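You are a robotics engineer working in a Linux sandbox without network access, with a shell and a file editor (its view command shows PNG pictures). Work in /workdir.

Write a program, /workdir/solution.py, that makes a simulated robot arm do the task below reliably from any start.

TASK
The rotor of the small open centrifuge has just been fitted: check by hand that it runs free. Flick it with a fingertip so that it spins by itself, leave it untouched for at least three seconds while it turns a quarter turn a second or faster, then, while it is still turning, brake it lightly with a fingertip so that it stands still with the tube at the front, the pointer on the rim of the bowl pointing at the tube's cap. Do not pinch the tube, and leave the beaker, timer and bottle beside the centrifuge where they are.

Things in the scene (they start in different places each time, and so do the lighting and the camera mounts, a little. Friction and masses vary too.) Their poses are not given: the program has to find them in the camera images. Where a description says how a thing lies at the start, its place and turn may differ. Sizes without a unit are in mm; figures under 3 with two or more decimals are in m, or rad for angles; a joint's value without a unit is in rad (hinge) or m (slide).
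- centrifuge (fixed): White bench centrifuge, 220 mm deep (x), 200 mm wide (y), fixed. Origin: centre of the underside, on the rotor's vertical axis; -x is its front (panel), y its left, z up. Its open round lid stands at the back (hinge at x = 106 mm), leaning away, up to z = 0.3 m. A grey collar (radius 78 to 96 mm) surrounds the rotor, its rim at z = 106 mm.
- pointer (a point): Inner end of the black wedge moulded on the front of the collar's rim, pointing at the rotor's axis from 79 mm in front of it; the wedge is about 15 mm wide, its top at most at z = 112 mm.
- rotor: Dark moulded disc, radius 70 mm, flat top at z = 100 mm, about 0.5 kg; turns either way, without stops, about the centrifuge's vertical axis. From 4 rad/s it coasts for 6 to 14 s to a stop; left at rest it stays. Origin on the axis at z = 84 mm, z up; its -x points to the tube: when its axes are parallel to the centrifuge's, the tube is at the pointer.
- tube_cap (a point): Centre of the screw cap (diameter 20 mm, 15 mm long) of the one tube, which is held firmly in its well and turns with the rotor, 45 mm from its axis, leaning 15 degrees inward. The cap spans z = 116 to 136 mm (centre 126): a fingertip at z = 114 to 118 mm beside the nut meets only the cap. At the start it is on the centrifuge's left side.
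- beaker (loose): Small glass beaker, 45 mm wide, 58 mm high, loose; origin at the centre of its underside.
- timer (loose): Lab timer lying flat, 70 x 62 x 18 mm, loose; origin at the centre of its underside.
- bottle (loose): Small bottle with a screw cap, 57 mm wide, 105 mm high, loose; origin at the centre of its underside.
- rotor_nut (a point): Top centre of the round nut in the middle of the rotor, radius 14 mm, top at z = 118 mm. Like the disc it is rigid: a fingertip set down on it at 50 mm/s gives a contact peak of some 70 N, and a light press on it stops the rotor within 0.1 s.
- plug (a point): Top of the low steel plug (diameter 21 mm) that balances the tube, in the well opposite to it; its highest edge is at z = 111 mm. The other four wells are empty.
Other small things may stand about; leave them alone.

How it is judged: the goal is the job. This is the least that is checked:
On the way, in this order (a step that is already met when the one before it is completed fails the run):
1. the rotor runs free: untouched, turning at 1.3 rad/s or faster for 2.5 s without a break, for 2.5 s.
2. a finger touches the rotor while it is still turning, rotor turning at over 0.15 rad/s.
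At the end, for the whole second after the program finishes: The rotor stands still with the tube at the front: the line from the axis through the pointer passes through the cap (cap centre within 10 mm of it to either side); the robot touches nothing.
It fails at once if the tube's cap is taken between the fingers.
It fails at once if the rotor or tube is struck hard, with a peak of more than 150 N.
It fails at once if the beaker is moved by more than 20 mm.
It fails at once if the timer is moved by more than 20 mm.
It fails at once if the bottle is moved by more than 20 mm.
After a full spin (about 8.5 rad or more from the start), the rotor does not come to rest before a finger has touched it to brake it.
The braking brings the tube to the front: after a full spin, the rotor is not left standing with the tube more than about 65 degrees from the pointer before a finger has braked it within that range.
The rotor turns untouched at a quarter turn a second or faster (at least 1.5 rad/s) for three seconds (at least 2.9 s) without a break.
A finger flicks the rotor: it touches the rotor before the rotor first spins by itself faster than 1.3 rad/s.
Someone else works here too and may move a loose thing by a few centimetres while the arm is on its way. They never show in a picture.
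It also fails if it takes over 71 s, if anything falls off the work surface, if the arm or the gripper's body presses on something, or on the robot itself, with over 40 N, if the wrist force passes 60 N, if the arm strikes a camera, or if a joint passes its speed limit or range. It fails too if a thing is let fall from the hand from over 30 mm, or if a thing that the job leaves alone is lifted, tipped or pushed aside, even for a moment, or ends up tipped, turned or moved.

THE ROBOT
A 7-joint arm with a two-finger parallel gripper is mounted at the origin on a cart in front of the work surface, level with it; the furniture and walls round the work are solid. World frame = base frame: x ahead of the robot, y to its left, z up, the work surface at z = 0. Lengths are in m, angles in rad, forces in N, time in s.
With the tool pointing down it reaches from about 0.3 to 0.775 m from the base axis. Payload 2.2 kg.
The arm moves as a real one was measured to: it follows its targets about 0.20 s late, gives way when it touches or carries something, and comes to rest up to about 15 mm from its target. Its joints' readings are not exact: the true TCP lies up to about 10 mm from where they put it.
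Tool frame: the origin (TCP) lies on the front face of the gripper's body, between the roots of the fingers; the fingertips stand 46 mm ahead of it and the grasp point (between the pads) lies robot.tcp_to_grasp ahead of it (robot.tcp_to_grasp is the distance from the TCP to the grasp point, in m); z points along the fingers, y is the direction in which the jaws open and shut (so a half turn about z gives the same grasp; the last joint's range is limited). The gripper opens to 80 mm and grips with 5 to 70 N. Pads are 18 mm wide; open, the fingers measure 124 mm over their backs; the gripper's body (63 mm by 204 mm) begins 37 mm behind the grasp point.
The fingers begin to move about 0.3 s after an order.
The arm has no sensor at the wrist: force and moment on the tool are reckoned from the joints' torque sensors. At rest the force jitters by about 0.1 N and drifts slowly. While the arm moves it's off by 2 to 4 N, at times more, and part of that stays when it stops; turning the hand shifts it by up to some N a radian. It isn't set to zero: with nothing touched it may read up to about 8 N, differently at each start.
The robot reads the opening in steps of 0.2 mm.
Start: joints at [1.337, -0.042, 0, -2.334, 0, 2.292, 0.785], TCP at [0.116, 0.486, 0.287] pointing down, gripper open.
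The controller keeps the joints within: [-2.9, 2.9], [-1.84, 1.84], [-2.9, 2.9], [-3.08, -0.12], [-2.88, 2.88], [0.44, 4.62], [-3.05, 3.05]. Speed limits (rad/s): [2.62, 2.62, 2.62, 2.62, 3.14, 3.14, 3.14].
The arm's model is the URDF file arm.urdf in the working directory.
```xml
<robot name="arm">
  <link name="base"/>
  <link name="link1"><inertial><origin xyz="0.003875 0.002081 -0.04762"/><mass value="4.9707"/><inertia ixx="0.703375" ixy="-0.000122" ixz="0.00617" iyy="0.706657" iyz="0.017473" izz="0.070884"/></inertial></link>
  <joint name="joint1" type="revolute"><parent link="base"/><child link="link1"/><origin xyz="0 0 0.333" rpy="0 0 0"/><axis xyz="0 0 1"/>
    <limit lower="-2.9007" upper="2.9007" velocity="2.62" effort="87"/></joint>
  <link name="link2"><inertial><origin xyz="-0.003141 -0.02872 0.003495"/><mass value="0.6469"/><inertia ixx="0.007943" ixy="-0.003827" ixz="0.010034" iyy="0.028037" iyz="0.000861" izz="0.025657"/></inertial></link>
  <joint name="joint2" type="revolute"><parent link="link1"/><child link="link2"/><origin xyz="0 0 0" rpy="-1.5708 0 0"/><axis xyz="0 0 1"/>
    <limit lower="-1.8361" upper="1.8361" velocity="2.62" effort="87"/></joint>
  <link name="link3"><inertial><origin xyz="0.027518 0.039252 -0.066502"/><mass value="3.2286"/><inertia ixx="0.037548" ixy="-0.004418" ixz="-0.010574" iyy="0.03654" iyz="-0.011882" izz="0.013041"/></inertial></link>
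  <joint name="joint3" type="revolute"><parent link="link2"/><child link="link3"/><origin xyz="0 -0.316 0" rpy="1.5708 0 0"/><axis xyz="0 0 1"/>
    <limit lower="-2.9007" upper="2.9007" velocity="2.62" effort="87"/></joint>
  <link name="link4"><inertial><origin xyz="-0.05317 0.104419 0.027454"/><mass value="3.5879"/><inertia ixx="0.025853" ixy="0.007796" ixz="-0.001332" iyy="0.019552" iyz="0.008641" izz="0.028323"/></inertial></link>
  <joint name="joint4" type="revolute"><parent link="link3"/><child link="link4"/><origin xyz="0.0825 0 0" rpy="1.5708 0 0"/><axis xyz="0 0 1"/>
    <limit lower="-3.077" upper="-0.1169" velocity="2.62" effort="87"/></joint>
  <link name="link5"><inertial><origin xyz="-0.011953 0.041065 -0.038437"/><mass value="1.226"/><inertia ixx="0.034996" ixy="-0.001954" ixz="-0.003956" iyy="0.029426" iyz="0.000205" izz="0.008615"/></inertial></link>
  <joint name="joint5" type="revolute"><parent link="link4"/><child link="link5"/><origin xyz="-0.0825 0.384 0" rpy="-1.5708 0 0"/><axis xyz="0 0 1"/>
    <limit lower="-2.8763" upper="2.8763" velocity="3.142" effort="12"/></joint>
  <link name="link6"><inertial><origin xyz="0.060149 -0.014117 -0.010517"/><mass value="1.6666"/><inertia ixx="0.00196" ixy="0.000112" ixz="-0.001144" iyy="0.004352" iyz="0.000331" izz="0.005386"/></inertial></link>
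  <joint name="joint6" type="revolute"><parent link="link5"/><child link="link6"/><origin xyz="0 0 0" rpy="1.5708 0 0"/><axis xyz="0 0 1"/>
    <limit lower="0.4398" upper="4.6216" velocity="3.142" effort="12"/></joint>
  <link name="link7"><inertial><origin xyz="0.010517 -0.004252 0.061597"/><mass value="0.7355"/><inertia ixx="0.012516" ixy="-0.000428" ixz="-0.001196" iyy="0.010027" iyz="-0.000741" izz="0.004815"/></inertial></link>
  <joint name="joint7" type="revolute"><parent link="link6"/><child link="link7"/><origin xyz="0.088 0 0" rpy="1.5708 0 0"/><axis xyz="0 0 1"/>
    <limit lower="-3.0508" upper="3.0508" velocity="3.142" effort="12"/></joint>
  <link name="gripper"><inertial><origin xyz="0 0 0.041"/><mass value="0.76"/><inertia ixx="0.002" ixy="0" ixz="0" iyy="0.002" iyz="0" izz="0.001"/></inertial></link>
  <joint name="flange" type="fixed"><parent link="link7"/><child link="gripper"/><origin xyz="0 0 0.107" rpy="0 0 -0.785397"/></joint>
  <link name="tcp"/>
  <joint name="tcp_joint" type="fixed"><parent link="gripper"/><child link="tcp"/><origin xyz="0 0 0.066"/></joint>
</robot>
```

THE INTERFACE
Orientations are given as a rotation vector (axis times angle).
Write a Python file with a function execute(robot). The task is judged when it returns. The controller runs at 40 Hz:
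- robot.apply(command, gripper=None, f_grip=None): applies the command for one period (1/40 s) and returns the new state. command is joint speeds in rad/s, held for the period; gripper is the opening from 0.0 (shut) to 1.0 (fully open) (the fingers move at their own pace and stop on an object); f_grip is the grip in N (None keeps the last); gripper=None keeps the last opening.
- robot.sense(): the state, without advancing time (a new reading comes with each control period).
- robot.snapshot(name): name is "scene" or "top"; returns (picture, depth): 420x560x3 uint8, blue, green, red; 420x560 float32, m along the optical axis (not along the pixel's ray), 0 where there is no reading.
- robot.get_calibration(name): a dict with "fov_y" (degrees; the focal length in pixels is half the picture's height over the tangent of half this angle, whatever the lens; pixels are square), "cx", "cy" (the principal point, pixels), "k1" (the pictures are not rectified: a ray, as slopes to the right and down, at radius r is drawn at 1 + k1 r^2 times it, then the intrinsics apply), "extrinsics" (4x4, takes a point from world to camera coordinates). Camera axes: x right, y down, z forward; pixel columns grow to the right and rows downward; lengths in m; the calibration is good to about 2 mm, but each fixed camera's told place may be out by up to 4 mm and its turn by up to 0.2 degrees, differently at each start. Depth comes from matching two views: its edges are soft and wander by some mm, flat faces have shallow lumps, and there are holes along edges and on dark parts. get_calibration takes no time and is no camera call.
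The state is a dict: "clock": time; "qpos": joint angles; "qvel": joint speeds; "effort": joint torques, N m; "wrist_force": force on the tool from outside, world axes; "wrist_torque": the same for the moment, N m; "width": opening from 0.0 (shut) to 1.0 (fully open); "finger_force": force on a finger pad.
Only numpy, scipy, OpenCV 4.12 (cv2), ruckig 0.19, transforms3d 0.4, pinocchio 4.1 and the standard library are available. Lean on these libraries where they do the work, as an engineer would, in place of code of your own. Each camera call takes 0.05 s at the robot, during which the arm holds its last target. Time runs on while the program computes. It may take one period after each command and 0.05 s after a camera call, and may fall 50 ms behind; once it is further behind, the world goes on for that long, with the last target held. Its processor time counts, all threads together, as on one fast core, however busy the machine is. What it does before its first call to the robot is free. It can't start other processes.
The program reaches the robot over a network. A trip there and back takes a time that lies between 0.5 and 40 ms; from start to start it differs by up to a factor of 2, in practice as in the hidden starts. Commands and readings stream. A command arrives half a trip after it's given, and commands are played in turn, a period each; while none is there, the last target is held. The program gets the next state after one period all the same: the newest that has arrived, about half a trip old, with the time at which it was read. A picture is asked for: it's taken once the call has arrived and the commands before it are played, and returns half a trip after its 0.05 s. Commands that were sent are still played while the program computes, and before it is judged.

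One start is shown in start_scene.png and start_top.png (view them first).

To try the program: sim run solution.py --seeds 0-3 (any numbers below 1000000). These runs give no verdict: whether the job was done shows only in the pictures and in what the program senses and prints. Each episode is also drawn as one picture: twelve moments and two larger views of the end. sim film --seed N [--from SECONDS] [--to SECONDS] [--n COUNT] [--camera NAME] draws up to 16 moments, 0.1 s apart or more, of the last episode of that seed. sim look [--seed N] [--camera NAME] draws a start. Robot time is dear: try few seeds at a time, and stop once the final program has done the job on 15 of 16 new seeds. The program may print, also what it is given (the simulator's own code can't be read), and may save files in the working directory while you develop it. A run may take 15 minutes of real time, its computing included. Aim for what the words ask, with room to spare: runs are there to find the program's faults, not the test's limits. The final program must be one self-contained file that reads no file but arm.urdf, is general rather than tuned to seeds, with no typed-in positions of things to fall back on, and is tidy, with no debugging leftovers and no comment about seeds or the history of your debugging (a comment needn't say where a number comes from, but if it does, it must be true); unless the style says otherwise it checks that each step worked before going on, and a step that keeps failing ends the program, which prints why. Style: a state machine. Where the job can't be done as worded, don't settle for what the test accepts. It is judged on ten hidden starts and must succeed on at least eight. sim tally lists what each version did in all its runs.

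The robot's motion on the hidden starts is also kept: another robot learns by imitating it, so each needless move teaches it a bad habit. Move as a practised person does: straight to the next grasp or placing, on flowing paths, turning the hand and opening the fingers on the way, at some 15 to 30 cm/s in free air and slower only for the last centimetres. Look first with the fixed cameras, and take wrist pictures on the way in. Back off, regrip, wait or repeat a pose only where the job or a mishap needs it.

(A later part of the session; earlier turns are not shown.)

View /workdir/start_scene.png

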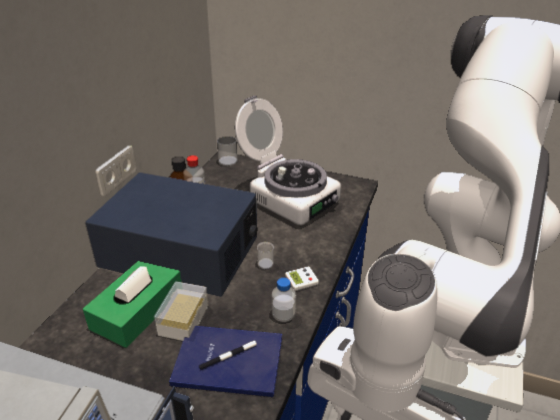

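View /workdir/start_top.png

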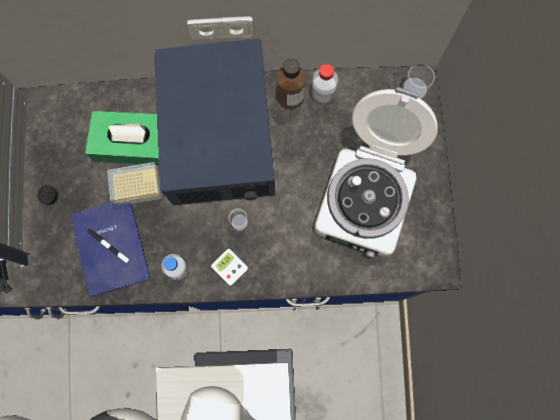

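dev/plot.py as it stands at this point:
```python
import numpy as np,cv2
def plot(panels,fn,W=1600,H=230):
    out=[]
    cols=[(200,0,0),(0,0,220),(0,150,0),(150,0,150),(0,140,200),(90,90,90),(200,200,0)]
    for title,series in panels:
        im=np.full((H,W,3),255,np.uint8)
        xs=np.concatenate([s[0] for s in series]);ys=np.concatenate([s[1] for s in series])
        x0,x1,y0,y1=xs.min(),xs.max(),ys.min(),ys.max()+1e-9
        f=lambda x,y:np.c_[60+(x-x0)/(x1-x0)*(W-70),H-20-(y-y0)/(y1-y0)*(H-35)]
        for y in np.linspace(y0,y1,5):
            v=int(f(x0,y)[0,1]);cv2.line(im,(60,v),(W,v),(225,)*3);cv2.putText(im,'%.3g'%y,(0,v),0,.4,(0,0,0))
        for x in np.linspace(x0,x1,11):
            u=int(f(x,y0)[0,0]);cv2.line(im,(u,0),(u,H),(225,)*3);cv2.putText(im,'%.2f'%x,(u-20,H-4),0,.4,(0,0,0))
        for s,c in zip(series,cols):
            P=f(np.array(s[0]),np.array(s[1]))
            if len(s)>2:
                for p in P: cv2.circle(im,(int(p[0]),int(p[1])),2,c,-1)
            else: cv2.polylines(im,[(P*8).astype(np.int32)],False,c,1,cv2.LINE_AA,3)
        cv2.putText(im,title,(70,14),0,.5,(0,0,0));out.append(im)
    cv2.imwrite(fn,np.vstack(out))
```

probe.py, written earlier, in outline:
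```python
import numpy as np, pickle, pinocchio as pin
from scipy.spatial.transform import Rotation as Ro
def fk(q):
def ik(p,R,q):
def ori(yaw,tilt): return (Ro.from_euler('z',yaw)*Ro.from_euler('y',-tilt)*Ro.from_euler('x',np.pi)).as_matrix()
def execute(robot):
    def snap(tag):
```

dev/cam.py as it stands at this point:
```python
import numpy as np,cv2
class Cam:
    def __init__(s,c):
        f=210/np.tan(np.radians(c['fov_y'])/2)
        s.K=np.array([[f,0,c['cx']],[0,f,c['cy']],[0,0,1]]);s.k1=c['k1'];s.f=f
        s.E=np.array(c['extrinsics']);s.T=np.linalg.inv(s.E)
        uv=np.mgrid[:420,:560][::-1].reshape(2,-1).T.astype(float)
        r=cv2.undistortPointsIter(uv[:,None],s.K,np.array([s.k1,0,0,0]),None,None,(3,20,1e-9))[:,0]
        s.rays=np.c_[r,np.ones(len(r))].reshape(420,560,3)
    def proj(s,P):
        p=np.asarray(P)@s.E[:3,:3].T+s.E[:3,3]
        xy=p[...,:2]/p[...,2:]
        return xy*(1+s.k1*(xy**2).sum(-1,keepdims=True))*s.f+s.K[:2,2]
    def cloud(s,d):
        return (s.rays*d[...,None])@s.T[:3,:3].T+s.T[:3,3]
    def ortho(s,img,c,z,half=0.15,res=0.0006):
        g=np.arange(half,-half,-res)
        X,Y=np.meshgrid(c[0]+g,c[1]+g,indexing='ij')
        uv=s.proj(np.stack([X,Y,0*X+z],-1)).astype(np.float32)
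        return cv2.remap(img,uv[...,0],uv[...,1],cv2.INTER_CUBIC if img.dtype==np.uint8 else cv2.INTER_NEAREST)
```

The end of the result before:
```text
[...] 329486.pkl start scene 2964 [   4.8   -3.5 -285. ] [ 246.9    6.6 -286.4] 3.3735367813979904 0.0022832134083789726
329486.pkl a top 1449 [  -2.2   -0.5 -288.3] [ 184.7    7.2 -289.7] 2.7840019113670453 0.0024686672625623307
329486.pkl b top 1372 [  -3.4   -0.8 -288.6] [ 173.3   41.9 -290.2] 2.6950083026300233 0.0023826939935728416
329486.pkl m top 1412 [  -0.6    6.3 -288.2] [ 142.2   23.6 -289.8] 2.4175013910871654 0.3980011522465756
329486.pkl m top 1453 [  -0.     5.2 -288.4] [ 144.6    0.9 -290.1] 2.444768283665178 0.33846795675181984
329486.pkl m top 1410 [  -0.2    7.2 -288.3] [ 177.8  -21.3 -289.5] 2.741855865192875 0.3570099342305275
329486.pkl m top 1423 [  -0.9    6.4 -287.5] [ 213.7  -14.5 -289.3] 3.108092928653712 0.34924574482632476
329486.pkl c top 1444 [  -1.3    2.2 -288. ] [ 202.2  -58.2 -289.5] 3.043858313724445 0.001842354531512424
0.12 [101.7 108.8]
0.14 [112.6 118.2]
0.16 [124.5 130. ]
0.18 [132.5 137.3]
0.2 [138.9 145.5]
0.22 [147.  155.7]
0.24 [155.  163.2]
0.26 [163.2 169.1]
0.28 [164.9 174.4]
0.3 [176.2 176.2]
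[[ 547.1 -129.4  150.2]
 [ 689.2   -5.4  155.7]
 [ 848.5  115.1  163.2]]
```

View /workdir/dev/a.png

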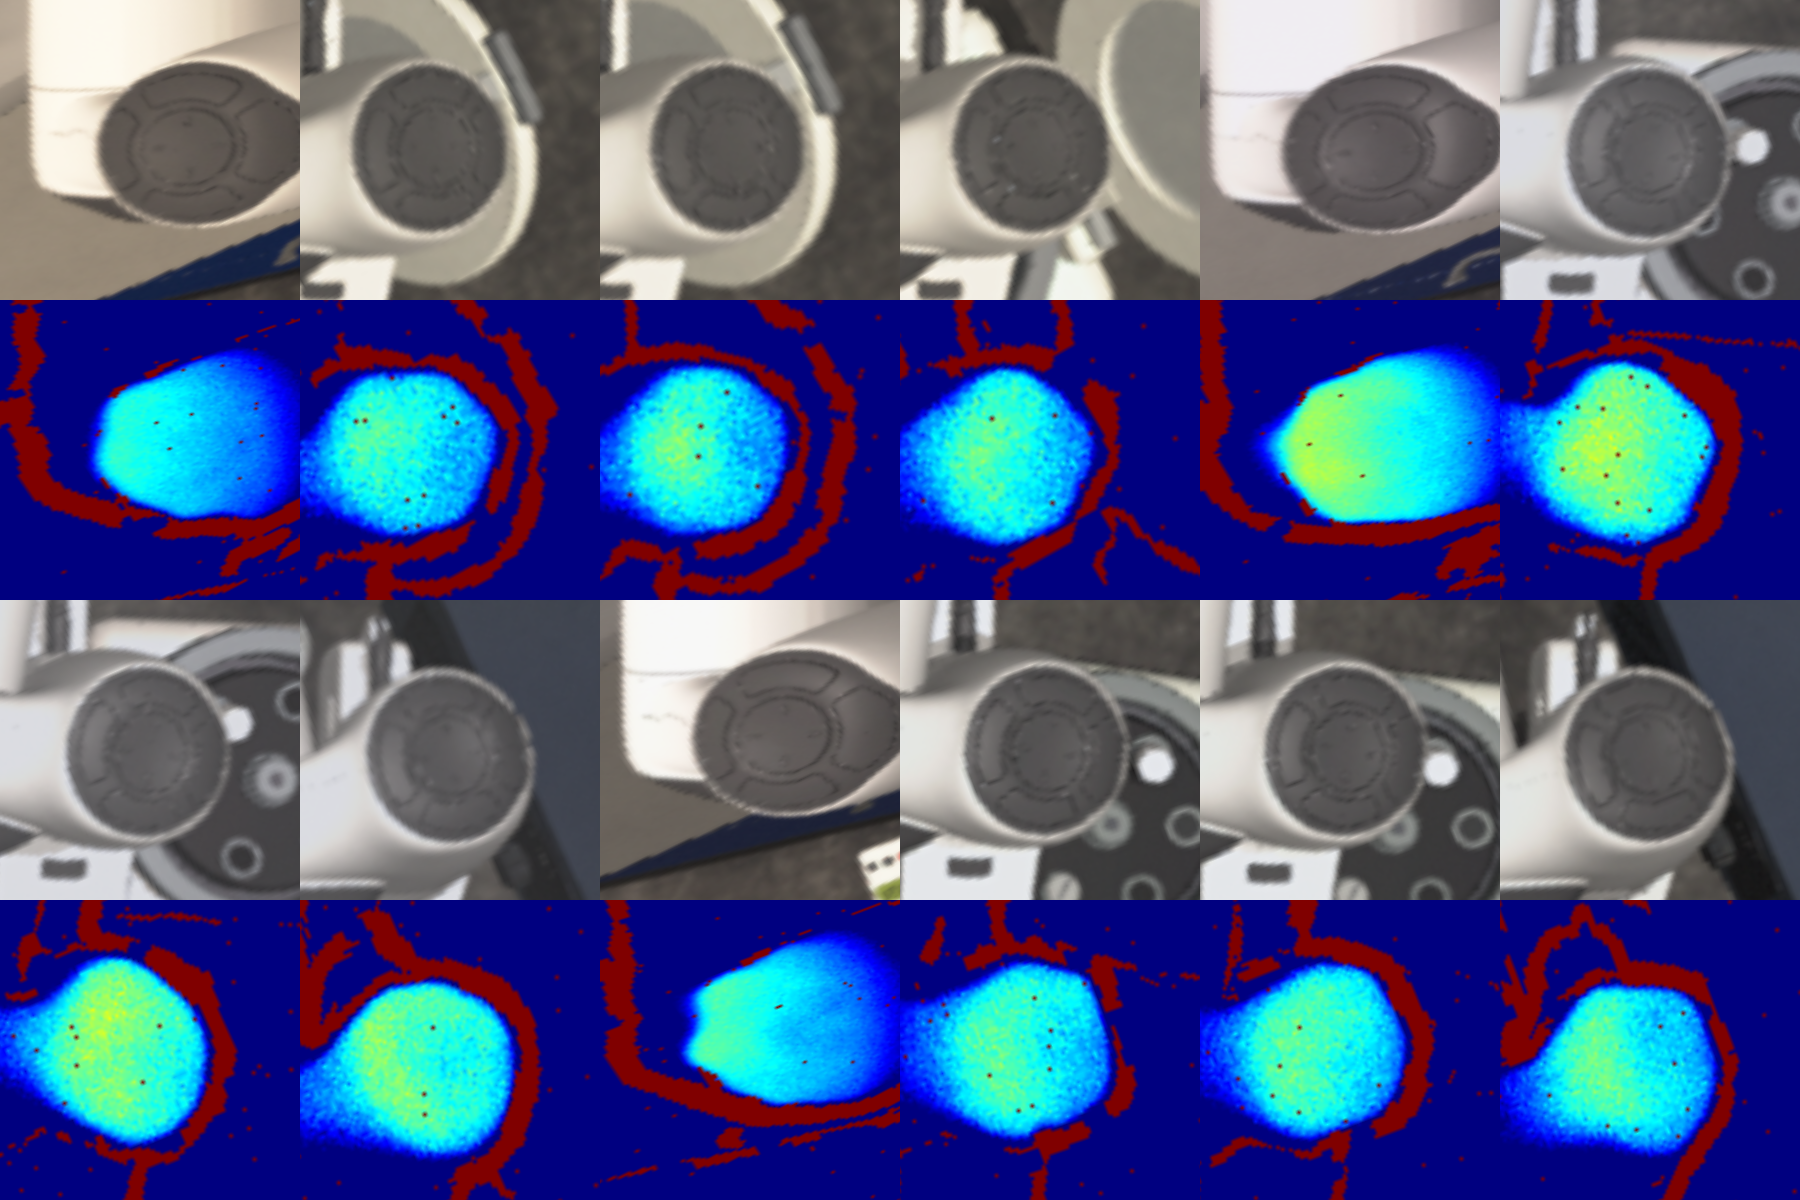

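```bash
cd /workdir; cat > dev/fit.py <<'E'
import pickle,cv2,numpy as np,sys,glob,pinocchio as pin
sys.path.insert(0,'.')
from plot import plot
from probe import fk,M,D,F
np.set_printoptions(precision=3,suppress=True,linewidth=170)
Kq=np.array([40,30,50,25,35,25,10.])
data=[]
for fn in ['dev/p1.pkl']+sorted(glob.glob('dev/p2_*')):
  log,pics,cal=pickle.load(open(fn,'rb'));log=log[:720]
  t=np.array([s['clock'] for q,s in log]);Q=np.array([q for q,s in log]);A=np.array([s['qpos'] for q,s in log]);V=np.array([s['qvel'] for q,s in log])
  Ac=np.gradient(V,t,axis=0)
  G=np.array([pin.computeGeneralizedGravity(M,D,a).copy() for a in A])
  ID=np.array([pin.rnea(M,D,a,v,c).copy() for a,v,c in zip(A,V,Ac)])-G
  Js=np.array([pin.computeFrameJacobian(M,D,a,M.getFrameId('gripper'),pin.LOCAL_WORLD_ALIGNED).copy() for a in A])
  Pl=np.einsum('nki,nkj->nij',Js[:,:3],Js[:,:3]);Pr=np.einsum('nki,nkj->nij',Js[:,3:],Js[:,3:])
  e=np.stack([np.interp(t-.095,t,Q[:,j]) for j in range(7)],1)-A
  mv=lambda P,v:np.einsum('nji,ni->nj',P,v)
  tau=Kq*e+mv(400*Pl+15*Pr,e)-mv(37*Pl+2*Pr,V)-ID
  data.append((t,A,V,Ac,G,tau))
pn=[]
for j in range(7):
  V,Ac,G,tau=[np.concatenate([d[k][:,j] for d in data]) for k in (2,3,4,5)]
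  m=abs(V)>.02;X=np.c_[V,np.sign(V),V*0+1,Ac,G*(j in(1,3,5))]
  p=np.linalg.lstsq(X[m],tau[m],rcond=None)[0];print(j,p,np.std((X@p-tau)[m]))
  pn.append(('j%d'%j,[(d[2][:,j].clip(-.5,.5),d[5][:,j]-p[0]*d[2][:,j]-p[3]*d[3][:,j],1) for d in data]))
plot(pn,'dev/a.png',1000,200)
E
python dev/fit.py
cat > dev/v.py <<'E'
import pickle,glob,cv2,numpy as np
from cam import *
from plot import plot
from scipy.optimize import minimize
from scipy.ndimage import map_coordinates as mc
fs=sorted(glob.glob('dev/start_*.pkl'));T=[];pn=[]
for f in fs:
    d=pickle.load(open(f,'rb'));c=Cam(d['top'][1]);img,dep=d['top'][0];g=img.mean(2);P=c.cloud(dep)
    m=(P[...,2]>.09)&(P[...,2]<.115)&(P[...,1]<-.2)&(P[...,1]>-.55)&(P[...,0]<.68)&(P[...,0]>.3)&(dep>0)
    ce=np.median(P[m],0)[:2]
    def S(x,y,z):
        uv=c.proj(np.stack([x,y,x*0+z],-1));return mc(g,[uv[...,1],uv[...,0]],order=1)
    a=np.linspace(0,2*np.pi,90,endpoint=False)
    r=np.arange(.06,.1,.001)[:,None]
    ce=minimize(lambda p:-np.sum(np.diff(S(p[0]+r*np.cos(a),p[1]+r*np.sin(a),.106).mean(1))**2),ce,method='Nelder-Mead',options=dict(initial_simplex=ce+np.array([[0,0],[.008,0],[0,.008]]))).x
    k=np.argmax(S(ce[0]+.045*np.cos(a),ce[1]+.045*np.sin(a),.134)+2000*mc(P[...,2],c.proj(np.c_[ce[0]+.045*np.cos(a),ce[1]+.045*np.sin(a),a*0+.134]).T[::-1],order=1))
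    b=np.linspace(0,2*np.pi,24,endpoint=False)
    def cost(p):
        w=p[2]+np.radians([60,120,240,300])[:,None]
        return -S(p[0]+p[3]*np.cos(w)+p[4]*np.cos(b),p[1]+p[3]*np.sin(w)+p[4]*np.sin(b),.102).mean()
    p0=np.r_[ce,a[k],.052,.0105];o=minimize(cost,p0,method='Nelder-Mead',options=dict(initial_simplex=p0+np.vstack([np.zeros(5),np.diag([.002,.002,.05,.002,.001])]),xatol=1e-5))
    p=o.x;print(ce,(p[:2]-ce)*1e3,np.degrees([a[k],p[2]]),p[3:],o.fun, np.median(P[...,2][(np.hypot(P[...,0]-p[0],P[...,1]-p[1])<.065)]))
    rr=np.arange(0,.11,.0005)[:,None];pn.append((rr[:,0],np.median(S(p[0]+rr*np.cos(a),p[1]+rr*np.sin(a),.106),1)))
    aa=np.radians(np.arange(90,270,.5));T.append((np.degrees(aa),S(p[0]+np.arange(.086,.093,.001)[:,None]*np.cos(aa),p[1]+np.arange(.086,.093,.001)[:,None]*np.sin(aa),.108).mean(0)))
plot([('radial',pn),('pointer',T)],'dev/b.png',1400,350)
E
python dev/v.py
```

View /workdir/dev/a.png

View /workdir/dev/b.png

```text
0 [ 4.514  0.74  -0.123  0.08   0.   ] 0.25826373862428553
1 [ 7.414  1.074 -0.955  0.116  0.008] 0.10608029615319059
2 [6.623 0.449 0.035 0.089 0.   ] 0.26696894418766687
3 [ 5.479  0.946 -0.127  0.074  0.024] 0.0954540978169773
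4 [3.598 1.186 0.123 0.043 0.   ] 0.020290418871250136
5 [ 2.251  0.628 -0.268  0.035  0.158] 0.04695491122727767
6 [1.205 0.405 0.004 0.039 0.   ] 0.03387650512257646
[ 0.56840377 -0.33759105] [ 9.49272752 -4.74227368] [124.         148.87617319] [ 4.61827878e-02 -5.65243687e-08] -154.62047775847068 0.09694662323593817
[ 0.4955373  -0.32606323] [ 3.27475116 -1.25900087] [28.          0.50384901] [0.05098104 0.00946021] -160.70870758347147 0.09925018342483205
[ 0.45296767 -0.28205407] [ 2.78529773 -1.74548666] [56.         59.84764294] [0.0513283  0.01050627] -122.76038779225014 0.09983138313296869
[ 0.5478926  -0.37920047] [-5.25735604  3.87802543] [336.         330.18096569] [0.04610304 0.01040423] -99.8578265887008 0.10228157964149598
[ 0.54302618 -0.35190837] [ 3.18827257 -2.34545923] [16.        13.7232249] [0.05109221 0.01033085] -139.80544303503575 0.10404726733753711
[ 0.53630392 -0.32789323] [ 3.58490669 -1.77775828] [176.         181.17409672] [0.05117479 0.00952859] -164.23714892233764 0.1005841091466424
```

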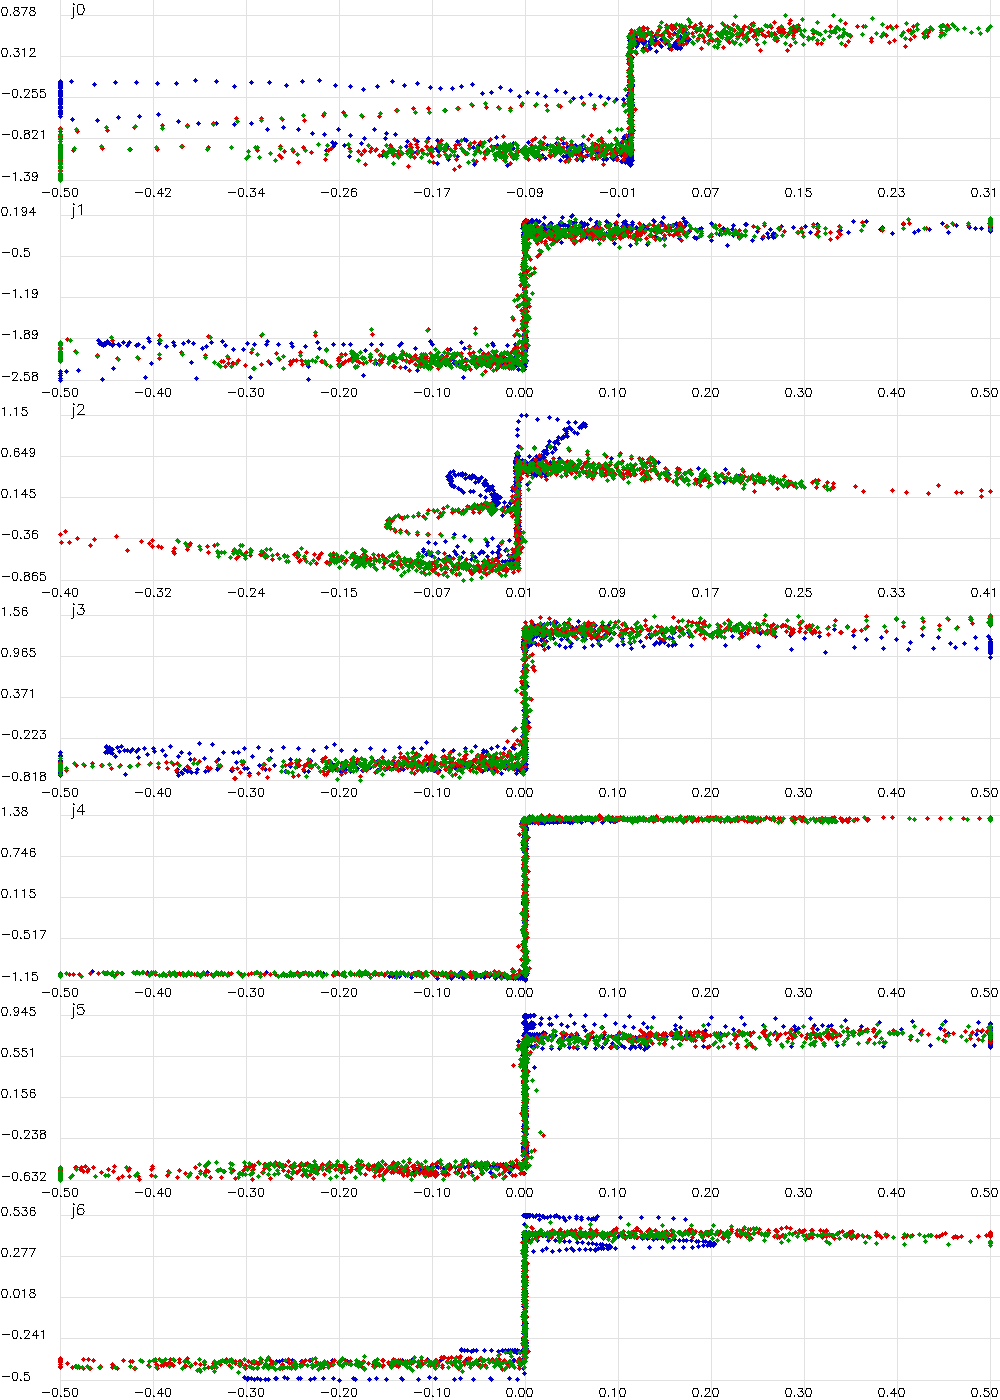

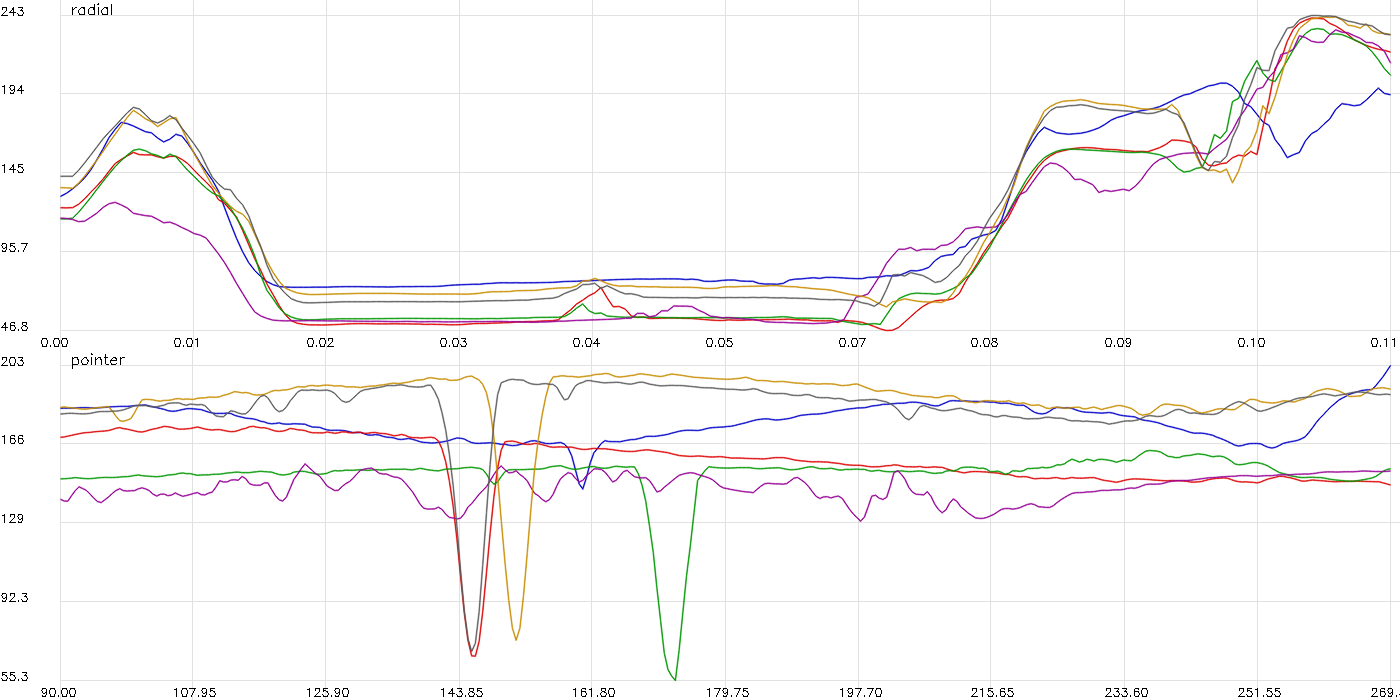

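```bash
cd /workdir; mv probe.py probe2.py dev/; cat > solution.py <<'E'
"""Spin the centrifuge's rotor with a fingertip, let it run, and brake it with the tube at the pointer.

LOOK      find the rotor's axis, the pointer and the tube in the top picture
APPROACH  shut the fingers and put their tips behind the cap; a picture of the wrist, taken on the
          way in, shows how far the hand is from where the joints' readings put it
FLICK     sweep the cap along its circle, then rise clear
WATCH     follow the cap in the scene pictures and predict when it passes the front
BRAKE     run ahead of the cap, let it meet the back of a finger and slow it down to the pointer
CHECK     draw the hand out of the top camera's view and measure where the tube stands
NUDGE     only if the tube stands off the pointer: push it there slowly

Angles round the rotor are counted in the centrifuge's frame: 0 is the back, pi/2 its left, pi the front.
"""
from dataclasses import dataclass

import cv2
import numpy as np
import pinocchio as pin
from ruckig import InputParameter, Ruckig, Trajectory
from scipy.ndimage import map_coordinates
from scipy.optimize import brentq, least_squares, minimize

PERIOD = 1 / 40
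TURN = 2 * np.pi
FRONT = np.pi
EXPOSURE = 0.05             # a picture is this much older than the state that comes with it

# Centrifuge
DISC_Z, RIM_Z = 0.100, 0.106
CAP_ORBIT, CAP_Z, CAP_TOP = 0.045, 0.126, 0.136
WELL_ORBIT, WELL_RADIUS, WELL_Z = 0.0512, 0.0102, 0.102

# Hand
FINGER_LENGTH = 0.046
COVER = np.array([0.0, 0.0, -0.286])    # dark cover on the wrist, from the fingertips, in link 6's turn
TOUCH_Z, HOVER_Z = 0.121, 0.158         # fingertip heights: beside the cap, and clear above it
BACK_TO_CAP = 0.023         # middle of the shut fingers to the cap's centre, with a finger's back on it

# Job
FLICK_RATE = 5.6            # rad/s
FREE_RATE, FREE_TIME = np.pi / 2, 3.2
CATCH_RATES = (1.3, 2.7)    # the rotor is caught between these speeds, if a lap allows it
CATCH_ARC = np.radians(45)
TOLERANCE = 0.007           # of the cap's centre beside the pointer's line
MAX_FORCE = 25.0
MAX_TRIES = 3
TIME_LIMIT = 68.0


class Failure(Exception):
    """A step that cannot be made to work."""


def wrap(angle):
    return (angle + np.pi) % TURN - np.pi


def polar(radius, angle, z=0.0):
    return np.stack(np.broadcast_arrays(radius * np.cos(angle), radius * np.sin(angle), z), axis=-1)


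# ---------------------------------------------------------------------------------------- seeing

class Camera:
    def __init__(self, robot, name, shape=(420, 560)):
        self.robot, self.name = robot, name
        calibration = robot.get_calibration(name)
        self.focal = shape[0] / 2 / np.tan(np.radians(calibration["fov_y"]) / 2)
        self.centre = np.array([calibration["cx"], calibration["cy"]])
        self.k1 = calibration["k1"]
        pose = np.linalg.inv(calibration["extrinsics"])
        self.axes, self.position = pose[:3, :3], pose[:3, 3]
        pixels = np.indices(shape, dtype=float)[::-1].reshape(2, -1).T
        slopes = cv2.undistortPoints(((pixels - self.centre) / self.focal)[:, None], np.eye(3),
                                     np.array([self.k1, 0, 0, 0]))
        self.rays = np.dstack([slopes.reshape(*shape, 2), np.ones(shape)]) @ self.axes.T

    def project(self, points):
        local = (points - self.position) @ self.axes
        slopes = local[..., :2] / local[..., 2:]
        return self.centre + self.focal * slopes * (1 + self.k1 * (slopes ** 2).sum(-1, keepdims=True))

    def sample(self, image, points, order=1):
        """The image's values where the world points are drawn."""
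        pixels = self.project(points)
        return map_coordinates(image, [pixels[..., 1], pixels[..., 0]], order=order, prefilter=False)

    def shoot(self):
        colour, depth = self.robot.snapshot(self.name)
        grey = cv2.cvtColor(colour, cv2.COLOR_BGR2GRAY).astype(np.float32)
        return Picture(self, grey, depth, self.robot.sense()["clock"] - EXPOSURE)


@dataclass
class Picture:
    camera: Camera
    grey: np.ndarray
    depth: np.ndarray
    time: float

    def brightness(self, points):
        return self.camera.sample(self.grey, points)

    def height(self, points):
        """Height of the surface that is seen in the direction of each point; NaN in holes."""
        camera = self.camera
        depth = camera.sample(self.depth, points, order=0)
        rise = camera.sample(camera.rays[..., 2], points, order=0)
        return np.where(depth > 0, camera.position[2] + depth * rise, np.nan)


@dataclass
class Centrifuge:
    axis: np.ndarray
    yaw: float

    def at(self, radius, angle, z):
        return self.axis + polar(radius, angle + self.yaw, z)

    def hand(self, local, turn=0.0):
        """The hand's pose (fingertips, yaw) from a point and a turn in the centrifuge's frame."""
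        return np.append(self.axis + pin.rpy.rpyToMatrix(0, 0, self.yaw) @ local, self.yaw + turn)


def refine(cost, guess, steps):
    simplex = guess + np.vstack([np.zeros(len(guess)), np.diag(steps)])
    return minimize(cost, guess, method="Nelder-Mead",
                    options=dict(initial_simplex=simplex, xatol=5e-5, fatol=1.0)).x


def find_axis(top):
    """The rotor's axis, roughly: a dark disc with a bright nut and collar, at the right height."""
    cell = 0.003
    x, y = np.meshgrid(np.arange(0.2, 0.9, cell), np.arange(-0.7, 0.7, cell), indexing="ij")
    grid = np.stack([x, y, np.full_like(x, RIM_Z)], axis=-1)
    radius = np.hypot(*np.mgrid[-31:32, -31:32]) * cell
    inside = (radius < 0.093).astype(np.float32)
    template = ((radius < 0.014) | (radius > 0.080)).astype(np.float32)
    level = cv2.filter2D((abs(top.height(grid) - DISC_Z) < 0.015).astype(np.float32), -1, inside / inside.sum())
    match = cv2.matchTemplate(top.brightness(grid), template, cv2.TM_CCOEFF_NORMED, mask=inside)
    score = np.pad(np.nan_to_num(match, posinf=0, neginf=0), 31) * (level > 0.7)
    best = np.unravel_index(score.argmax(), score.shape)
    if score[best] < 0.4:
        raise Failure("no centrifuge in the top picture")
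    return grid[best] * [1, 1, 0]


def find_tube(top, axis):
    """The rotor's exact axis and the tube's direction in the world, from the empty wells' bright rims."""
    circle = np.linspace(0, TURN, 20, endpoint=False)
    rim, middle = polar(WELL_RADIUS, circle), polar(0.004, circle)
    empty = np.radians([60, 120, 240, 300])

    def rims(centre, angle):
        wells = (centre + polar(WELL_ORBIT, np.add.outer(angle, empty), WELL_Z))[..., None, :]
        return (top.brightness(wells + rim) - top.brightness(wells + middle)).mean((-1, -2))

    angles = np.radians(np.arange(0, 180, 2))
    angle = angles[rims(axis, angles).argmax()]
    x, y, angle = refine(lambda p: -rims(np.array([p[0], p[1], 0]), p[2]),
                         np.array([axis[0], axis[1], angle]), [0.002, 0.002, 0.03])
    axis = np.array([x, y, 0])
    tube, plug = (np.nanmean(top.height(axis + polar(CAP_ORBIT, a, CAP_TOP) + middle))
                  for a in (angle, angle + np.pi))
    if rims(axis, angle) < 12 or not abs(tube - plug) > 0.008:
        raise Failure("cannot make out the rotor's wells and the tube")
    return axis, angle if tube > plug else angle + np.pi


def find_pointer(top, axis):
    """The pointer's direction in the world: a narrow dark mark on the collar."""
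    angles = np.radians(np.arange(0, 360, 0.5))
    collar = top.brightness(axis + polar(np.arange(0.085, 0.0925, 0.001)[:, None], angles, 0.109)).mean(0)
    dip = 1 - collar / np.minimum(np.roll(collar, 14), np.roll(collar, -14))
    best = dip.argmax()
    if dip[best] < 0.25:
        raise Failure("cannot make out the pointer")
    near = np.arange(-10, 11)
    weights = np.clip(dip.take(best + near, mode="wrap") - 0.3 * dip[best], 0, None)
    return angles[best] + np.radians(0.5) * np.average(near, weights=weights)


def depth_bias(top, axis):
    """How much too high the top camera sees the rotor's flat top."""
    disc = axis + polar(np.arange(0.024, 0.066, 0.003)[:, None], np.linspace(0, TURN, 120), DISC_Z)
    return np.nanmedian(top.height(disc)) - DISC_Z


def find_cover(top, expected, axes):
    """Centre of the dark, slanted cover on the wrist, or None if it is not near the expected place."""
    slant = axes @ np.array([[1, 0, 0], [0, 1, 0], [0.25, 0, 1]])
    circle = np.linspace(0, TURN, 60, endpoint=False)

    def ring(radius):
        return polar(radius, circle) * [COVER_ASPECT, 1, 1] @ slant.T

    inner, outer = ring(COVER_RADIUS - 0.002), ring(COVER_RADIUS + 0.001)
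    face = np.vstack([ring(r) for r in (0.008, 0.013, 0.018, 0.022)])

    def edge(centre):
        centre = centre[..., None, :]
        return np.tanh((top.brightness(centre + outer) - top.brightness(centre + inner)) / 80).mean(-1)

    shifts = np.mgrid[-12:13, -12:13, :1].reshape(3, -1).T * 0.0015
    centre = expected + shifts[edge(expected + shifts).argmax()]
    centre[:2] = refine(lambda p: -edge(np.append(p, centre[2])), centre[:2], [0.001, 0.001])
    rise = np.nanmean(top.height(centre + face)) - centre[2]
    if edge(centre) < 0.3 or not abs(rise) < 0.02:
        return None
    sight = top.camera.position - centre
    return centre + sight * rise / sight[2]


COVER_RADIUS, COVER_ASPECT = 0.034, 0.95


# ---------------------------------------------------------------------------------------- moving

def profile(distance, speed, acceleration, jerk):
    """A smooth run from rest to rest: (duration, the share of the distance covered after a time)."""
    request = InputParameter(1)
    request.current_position, request.target_position = [0.0], [distance]
    request.max_velocity, request.max_acceleration, request.max_jerk = [speed], [acceleration], [jerk]
    trajectory = Trajectory(1)
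    Ruckig(1).calculate(request, trajectory)
    return trajectory.duration, lambda t: trajectory.at_time(t)[0][0] / distance


def ease(duration):
    """The same for a minimum-jerk run of a given duration."""
    return duration, lambda t: np.polyval([6, -15, 10, 0, 0, 0], t / duration)


class Arm:
    """Leads the fingertips, pointing down, along a sum of strokes that may overlap in time.

    The arm acts as springs and dampers between its joints and their delayed targets, with dry friction
    in the joints. The targets are set ahead by what that takes, so that the hand is on time and in place.
    """
    DELAY = 0.095
    JOINT_STIFFNESS = np.diag([40.0, 30, 50, 25, 35, 25, 10])
    JOINT_DAMPING = np.diag([4.7, 7.5, 5.9, 5.7, 3.6, 2.25, 1.2])
    HAND_STIFFNESS = np.diag([400.0] * 3 + [15.0] * 3)
    HAND_DAMPING = np.diag([37.0] * 3 + [2.0] * 3)
    MOTOR_INERTIA = np.diag([0.15, 0.15, 0.12, 0.1, 0.045, 0.03, 0.04])
    FRICTION = np.array([0.79, 1.08, 0.62, 0.95, 1.19, 0.62, 0.41])
    TORQUE_BIAS = np.array([-0.19, -1.17, -0.10, 0.37, 0.12, 0.10, 0.0])
    FRICTION_ONSET = 0.0015     # joint travel over which the allowance for friction changes sides

    def __init__(self, robot, model):
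        self.robot, self.model, self.data = robot, model, model.createData()
        self.flange, tcp = model.getFrameId("gripper"), model.getFrameId("tcp")
        self.reach = model.frames[tcp].placement.translation[2] + FINGER_LENGTH \
            - model.frames[self.flange].placement.translation[2]
        self.state = robot.sense()
        self.history = [self.state]
        self.rest_force = self.state["wrist_force"]
        self.joints = self.state["qpos"].copy()     # where the joints should be
        self.target = self.joints.copy()            # what the controller has been told
        self.slip = -self.TORQUE_BIAS / self.FRICTION
        tip, axes = self.kinematics(self.joints)[:2]
        self.origin = np.append(tip, np.arctan2(axes[1, 0], axes[0, 0]))
        self.goal = self.origin.copy()
        self.offset = np.zeros(3)                   # true fingertips less the ones the joints give
        self.strokes = []

    @property
    def now(self):
        """The time at which the next command takes effect."""
        return self.robot.sense()["clock"] + PERIOD + self.DELAY

    def kinematics(self, joints):
        """Fingertips, hand's axes, and the Jacobians of the fingertips and of the flange."""
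        jacobian = pin.computeFrameJacobian(self.model, self.data, joints, self.flange, pin.LOCAL_WORLD_ALIGNED)
        flange = pin.updateFramePlacement(self.model, self.data, self.flange)
        lever = flange.rotation[:, 2] * self.reach
        at_tip = np.vstack([jacobian[:3] - pin.skew(lever) @ jacobian[3:], jacobian[3:]])
        return flange.translation + lever, flange.rotation.copy(), at_tip, jacobian

    def joints_at(self, time):
        states = self.history[-8:]
        clocks, joints = [s["clock"] for s in states], np.array([s["qpos"] for s in states])
        return np.array([np.interp(time, clocks, column) for column in joints.T])

    def add(self, start, timing, shift):
        """Add a stroke that has moved the hand by shift(share); returns the time of its end."""
        duration, share = timing
        self.strokes.append((start, duration, lambda t: shift(share(t))))
        self.goal = self.goal + shift(1.0)
        return start + duration

    def line(self, start, timing, pose):
        way = pose - self.goal
        return self.add(start, timing, lambda share: share * way)

    def travel(self, start, pose, speed=0.3):
        distance = np.linalg.norm((pose - self.goal) * [1, 1, 1, 0.2])
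        return self.line(start, profile(distance, speed, 0.6, 2.0), pose)

    def set_height(self, start, duration, z):
        return self.line(start, ease(duration), np.array([*self.goal[:2], z, self.goal[3]]))

    def correct(self, offset, duration):
        """Allow from now on for this offset of the true fingertips."""
        change = np.append(self.offset - offset, 0)
        self.add(self.now, ease(duration), lambda share: share * change)
        self.goal, self.offset = self.goal - change, offset

    def pose(self, time):
        return self.origin + sum(shift(np.clip(time - start, 0, duration))
                                 for start, duration, shift in self.strokes)

    def step(self):
        now = self.now
        for stroke in [s for s in self.strokes if s[0] + s[1] < now - 0.3]:
            self.origin = self.origin + stroke[2](stroke[1])
            self.strokes.remove(stroke)
        before, pose, after = (self.pose(now + k * PERIOD) for k in (-1, 0, 1))
        wanted = pin.rpy.rpyToMatrix(np.pi, 0, pose[3])
        joints = self.joints
        for _ in range(2):
            tip, axes, jacobian, flange = self.kinematics(joints)
            inverse = np.linalg.pinv(jacobian)
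            joints = joints + inverse @ np.append(pose[:3] - tip, pin.log3(wanted @ axes.T))
        inverse = inverse[:, [0, 1, 2, 5]]
        speed = inverse @ (after - before) / (2 * PERIOD)
        acceleration = inverse @ (after - 2 * pose + before) / PERIOD ** 2

        moved = joints - self.joints
        self.slip += (np.sign(moved) - self.slip) * -np.expm1(-abs(moved) / self.FRICTION_ONSET)
        self.joints = joints
        torque = ((pin.crba(self.model, self.data, joints) + self.MOTOR_INERTIA) @ acceleration
                  + (self.JOINT_DAMPING + flange.T @ self.HAND_DAMPING @ flange) @ speed
                  + 0.92 * self.FRICTION * self.slip + self.TORQUE_BIAS)
        lead = np.linalg.solve(self.JOINT_STIFFNESS + flange.T @ self.HAND_STIFFNESS @ flange, torque)
        limit = 0.85 * self.model.velocityLimit
        command = np.clip((joints + lead - self.target) / PERIOD, -limit, limit)
        self.target += command * PERIOD
        self.state = self.robot.apply(command, gripper=0.0, f_grip=20)
        self.history.append(self.state)
        if np.linalg.norm(self.state["wrist_force"] - self.rest_force) > MAX_FORCE:
            raise Failure("the hand presses on something")

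    def run_until(self, time):
        while self.now < time + PERIOD:
            self.step()


# ---------------------------------------------------------------------------------------- the job

class Job:
    def __init__(self, robot):
        model = pin.buildModelFromUrdf("arm.urdf")
        self.robot = robot
        self.top, self.scene = Camera(robot, "top"), Camera(robot, "scene")
        self.arm = Arm(robot, model)

    def look(self):
        picture = self.top.shoot()
        axis = find_axis(picture)
        self.top.position[2] -= depth_bias(picture, axis)
        axis, tube = find_tube(picture, axis)
        self.centrifuge = Centrifuge(axis, wrap(find_pointer(picture, axis) - FRONT))
        self.tube = (tube - self.centrifuge.yaw) % TURN
        print(f"centrifuge at {axis[:2].round(3)}, turned {np.degrees(self.centrifuge.yaw):.0f} deg; "
              f"tube at {np.degrees(self.tube):.0f} deg")
        return self.approach

    def locate_hand(self):
        """The true fingertips less the ones the joints give, or None if the wrist is not made out."""
        arm = self.arm
        picture = self.top.shoot()
        arm.history.append(self.robot.sense())
        joints = arm.joints_at(picture.time)
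        tip, axes = arm.kinematics(joints)[:2]
        axes = axes @ pin.rpy.rpyToMatrix(0, 0, np.pi / 4 - joints[6])
        expected = tip + axes @ COVER
        seen = find_cover(picture, expected, axes)
        return None if seen is None else seen - expected

    def approach(self):
        arm, centrifuge = self.arm, self.centrifuge
        square = max(self.tube + np.radians(28), np.pi / 2)
        self.sweep = (self.tube - np.radians(42), square - np.radians(6))
        above = centrifuge.hand(polar(0.050, self.sweep[0], HOVER_Z + 0.01), square - np.pi / 2)
        arrival = arm.travel(arm.now, above)
        arm.run_until(arrival - 0.2)
        offset = self.locate_hand()
        print("offset", offset)
        arm.correct(offset, 0.5)
        arm.run_until(arm.set_height(arm.now, 0.75, TOUCH_Z) - 0.1)
        return self.flick

    def flick(self):
        arm, centrifuge = self.arm, self.centrifuge
        first, fastest = self.sweep
        push, follow = fastest - first, np.radians(45)
        push_time, follow_time = 2 * push / FLICK_RATE, 2 * follow / FLICK_RATE

        def share(t):
            if t < push_time:
                return push * (t / push_time - np.sin(np.pi * t / push_time) / np.pi) / (push + follow)
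            u = (t - push_time) / follow_time
            return (push + follow * (u + np.sin(np.pi * u) / np.pi)) / (push + follow)

        def shift(s):
            return np.append(centrifuge.at(0.050, first + s * (push + follow), 0) - centrifuge.at(0.050, first, 0), 0)

        start = arm.now
        arm.add(start, (push_time + follow_time, share), shift)
        self.released = start + push_time
        arm.set_height(self.released, 0.55, HOVER_Z)
        end = arm.line(self.released + 0.15, ease(1.1), self.beside_cap(FRONT - CATCH_ARC, HOVER_Z))
        arm.run_until(end)
        return self.watch

    def beside_cap(self, angle, z, side=1):
        return self.centrifuge.hand(polar(CAP_ORBIT, angle, z) - [0, side * BACK_TO_CAP, 0])

    def watch(self):
        print("offset", self.locate_hand())
        print("released", self.released)
        while self.arm.now < self.released + 16:
            self.scene.shoot()


def execute(robot):
    job = Job(robot)
    state = job.look
    try:
        while state:
            state = state()
    except Failure as failure:
        print(f"stopped in {state.__name__}: {failure}")
E
cat > dev/harness.txt <<'E'


# ---- development harness
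import pickle as _pk, time as _tm
class _Rec:
    def __init__(s,r): s.r=r;s.log=[];s.pics=[];s.job=None;s.cal={n:r.get_calibration(n) for n in('top','scene')}
    def sense(s): return s.r.sense()
    def get_calibration(s,n): return s.r.get_calibration(n)
    def apply(s,c,**k):
        a=s.job.arm;now=a.now;st=s.r.apply(c,**k);s.log.append((now,a.joints.copy(),a.target.copy(),st,a.offset.copy()));return st
    def snapshot(s,n):
        im=s.r.snapshot(n);s.pics.append((n,im,s.r.sense()));return im
_Job=Job;_ex=execute
def execute(robot):
    global Job
    R=_Rec(robot)
    class Job(_Job):
        def __init__(s,r): R.job=s;super().__init__(r)
    try: _ex(R)
    finally:
        j=R.job;end=robot.sense()['clock']
        if 'POST' in globals(): POST(R,j)
        pics=[]
        for i,(n,(im,d),st) in enumerate(R.pics):
            if n=='scene': pics.append((n,(im[110:290,200:400].copy(),d[110:290,200:400].copy()),st))
            else: pics.append((n,(im,d),st))
        name='%s_%d'%(TAG,abs(R.cal['top']['extrinsics'][0,3]*1e7)%1e5);print('file',name,'end %.2f'%end)
        _pk.dump(dict(log=R.log,pics=pics,cal=R.cal,axis=j.centrifuge.axis,yaw=j.centrifuge.yaw,end=end,
            misc={k:v for k,v in vars(j).items() if isinstance(v,(float,int,tuple))}),open('dev/runs/%s.pkl'%name,'wb'))
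E
mkdir -p dev/runs
cat > dev/mk.sh <<'E'
#!/bin/bash
# mk.sh TAG [extra file]
cat solution.py dev/harness.txt $2 > try.py; echo "TAG='$1'" >> try.py
E
chmod +x dev/mk.sh
cat > dev/off.py <<'E'
import sys,pickle,glob,time,numpy as np,cv2
sys.path.insert(0,'.')
import solution as S
np.set_printoptions(precision=1,suppress=True,linewidth=170)
class Fake:
    def __init__(s,cal): s.cal=cal
    def get_calibration(s,n): return s.cal[n]
    def snapshot(s,n): return s.im
    def sense(s): return s.st
def shoot(cam,im,st):
    if im[0].shape[0]<400:
        a=np.zeros((420,560,3),np.uint8);d=np.zeros((420,560),np.float32);a[110:290,200:400]=im[0];d[110:290,200:400]=im[1];im=(a,d)
    cam.robot.im=im;cam.robot.st=st;return cam.shoot()
E
cat > dev/v.py <<'E'
from off import *
from scipy.optimize import minimize
for f in sorted(glob.glob('dev/start_*.pkl')):
    d=pickle.load(open(f,'rb'));R=Fake({n:d[n][1] for n in('top','scene')})
    for im in [d['top'][0]]+d['more'][:1]:
        c=S.Camera(R,'top');p=shoot(c,im,dict(clock=0));t0=time.time()
        a0=S.find_axis(p);b=S.depth_bias(p,a0);c.position[2]-=b;a,tu=S.find_tube(p,a0);y=S.find_pointer(p,a)-np.pi
        print(a*1e3,(a-a0)*1e3,np.array([b*1e3,np.degrees(y),np.degrees(tu-y)%360]),round(time.time()-t0,3))
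M=S.pin.buildModelFromUrdf('arm.urdf');tiles=[]
for fn in ['dev/p1.pkl']+sorted(glob.glob('dev/p2_*')):
  log,pics,cal=pickle.load(open(fn,'rb'));R=Fake(cal);c=S.Camera(R,'top');R.st=log[0][1];arm=S.Arm(R,M)
  for tag,n,im,st,t0 in pics:
    if n!='top' or tag in 'fghm':continue
    p=shoot(c,im,st)
    if tag=='start': c.position[2]-=S.depth_bias(p,S.find_axis(p));continue
    q=st['qpos'];tip,ax=arm.kinematics(q)[:2];ax=ax@S.pin.rpy.rpyToMatrix(0,0,q[6]*-1+np.pi/4)
    print(ax[:,0]*100,arm.data.oMi[6].rotation[:,0]*100,end=' ')
    e=tip+ax@S.COVER;t0=time.time();s=S.find_cover(p,e,ax);print(tag,None if s is None else (s-e)@ax*1e3,time.time()-t0)
    if s is None: continue
    sl=ax@np.array([[1,0,0],[0,1,0],[.25,0,1]]);g=np.arange(-.05,.05,.00033);X,Y=np.meshgrid(g,g)
    t=cv2.cvtColor(p.brightness(s+np.stack([X,Y,0*X],-1)@sl.T).astype(np.uint8),8);cv2.ellipse(t,(151,151),(int(S.COVER_RADIUS*S.COVER_ASPECT/.00033),int(S.COVER_RADIUS/.00033)),0,0,360,(0,0,255));tiles.append(t)
cv2.imwrite('dev/a.png',np.vstack([np.hstack(tiles[:5]),np.hstack(tiles[5:10])]))
E
python dev/v.py
```

View /workdir/dev/a.png

```text
[ 572.5 -339.6    0. ] [0.5 0.4 0. ] [ -3.3 -18.8  46. ] 0.064
[ 572.6 -339.6    0. ] [0.6 0.4 0. ] [ -3.8 -18.8  46. ] 0.051
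[ 498.8 -327.2    0. ] [-1.2 -2.2  0. ] [ -1.2 -34.3  94.8] 0.051
[ 498.7 -327.1    0. ] [-1.3 -2.1  0. ] [ -0.4 -34.2  94.8] 0.057
[ 456.1 -283.7    0. ] [-1.9 -0.7  0. ] [-0.6 -7.5 67. ] 0.051
[ 456.1 -283.7    0. ] [-1.9 -0.7  0. ] [-0.7 -7.5 66.9] 0.055
[ 550.9 -381.1    0. ] [-0.1  0.9  0. ] [  2.1 -36.8 116.1] 0.052
[ 550.7 -381.     0. ] [-0.3  1.   0. ] [  2.7 -36.8 116. ] 0.053
[ 545.2 -353.7    0. ] [0.2 1.3 0. ] [  3.7 -28.6  42.1] 0.054
[ 545.1 -353.6    0. ] [0.1 1.4 0. ] [  4.1 -28.6  42.1] 0.06
[ 539.7 -329.7    0. ] [0.7 1.3 0. ] [  0.2 -34.6  95.7] 0.058
[ 539.7 -329.6    0. ] [0.7 1.4 0. ] [  0.5 -34.6  95.7] 0.058
[ 87.8 -47.9   1. ] [ 87.8 -47.9   1. ] a [-4.7 -1.9 -2.7] 0.008264303207397461
[ 87.7 -48.   -1.2] [ 87.7 -48.   -1.2] b [-5.4 -1.9 -3.1] 0.009719371795654297
[ 88.2 -47.1  -2. ] [ 88.2 -47.1  -2. ] c [-5.  -1.9 -3.4] 0.010054349899291992
[ 87.  -49.3   0.7] [ 87.  -49.3   0.7] d [-4.8 -1.9 -2.2] 0.00943303108215332
[ 82.  -57.2   0.8] [ 82.  -57.2   0.8] e [-5.6 -1.6 -3.5] 0.00940084457397461
[ 86.2 -50.6   0. ] [ 86.2 -50.6   0. ] a [-0.9  0.9 -5.5] 0.00784754753112793
[ 84.5 -53.4  -2.1] [ 84.5 -53.4  -2.1] b [-1.2  0.7 -5.4] 0.008596658706665039
[ 98.2 -18.7  -2. ] [ 98.2 -18.7  -2. ] c [-0.7  1.5 -3.5] 0.008232831954956055
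[ 86.2 -50.6   0. ] [ 86.2 -50.6   0. ] a [-1.4  0.3 -6.4] 0.00912928581237793
[ 86.6 -50.    0.8] [ 86.6 -50.    0.8] b [-1.3  0.3 -6.6] 0.0077702999114990234
[ 98.7 -16.3  -0.6] [ 98.7 -16.3  -0.6] c [-1.7  0.9 -6.5] 0.008309125900268555
```

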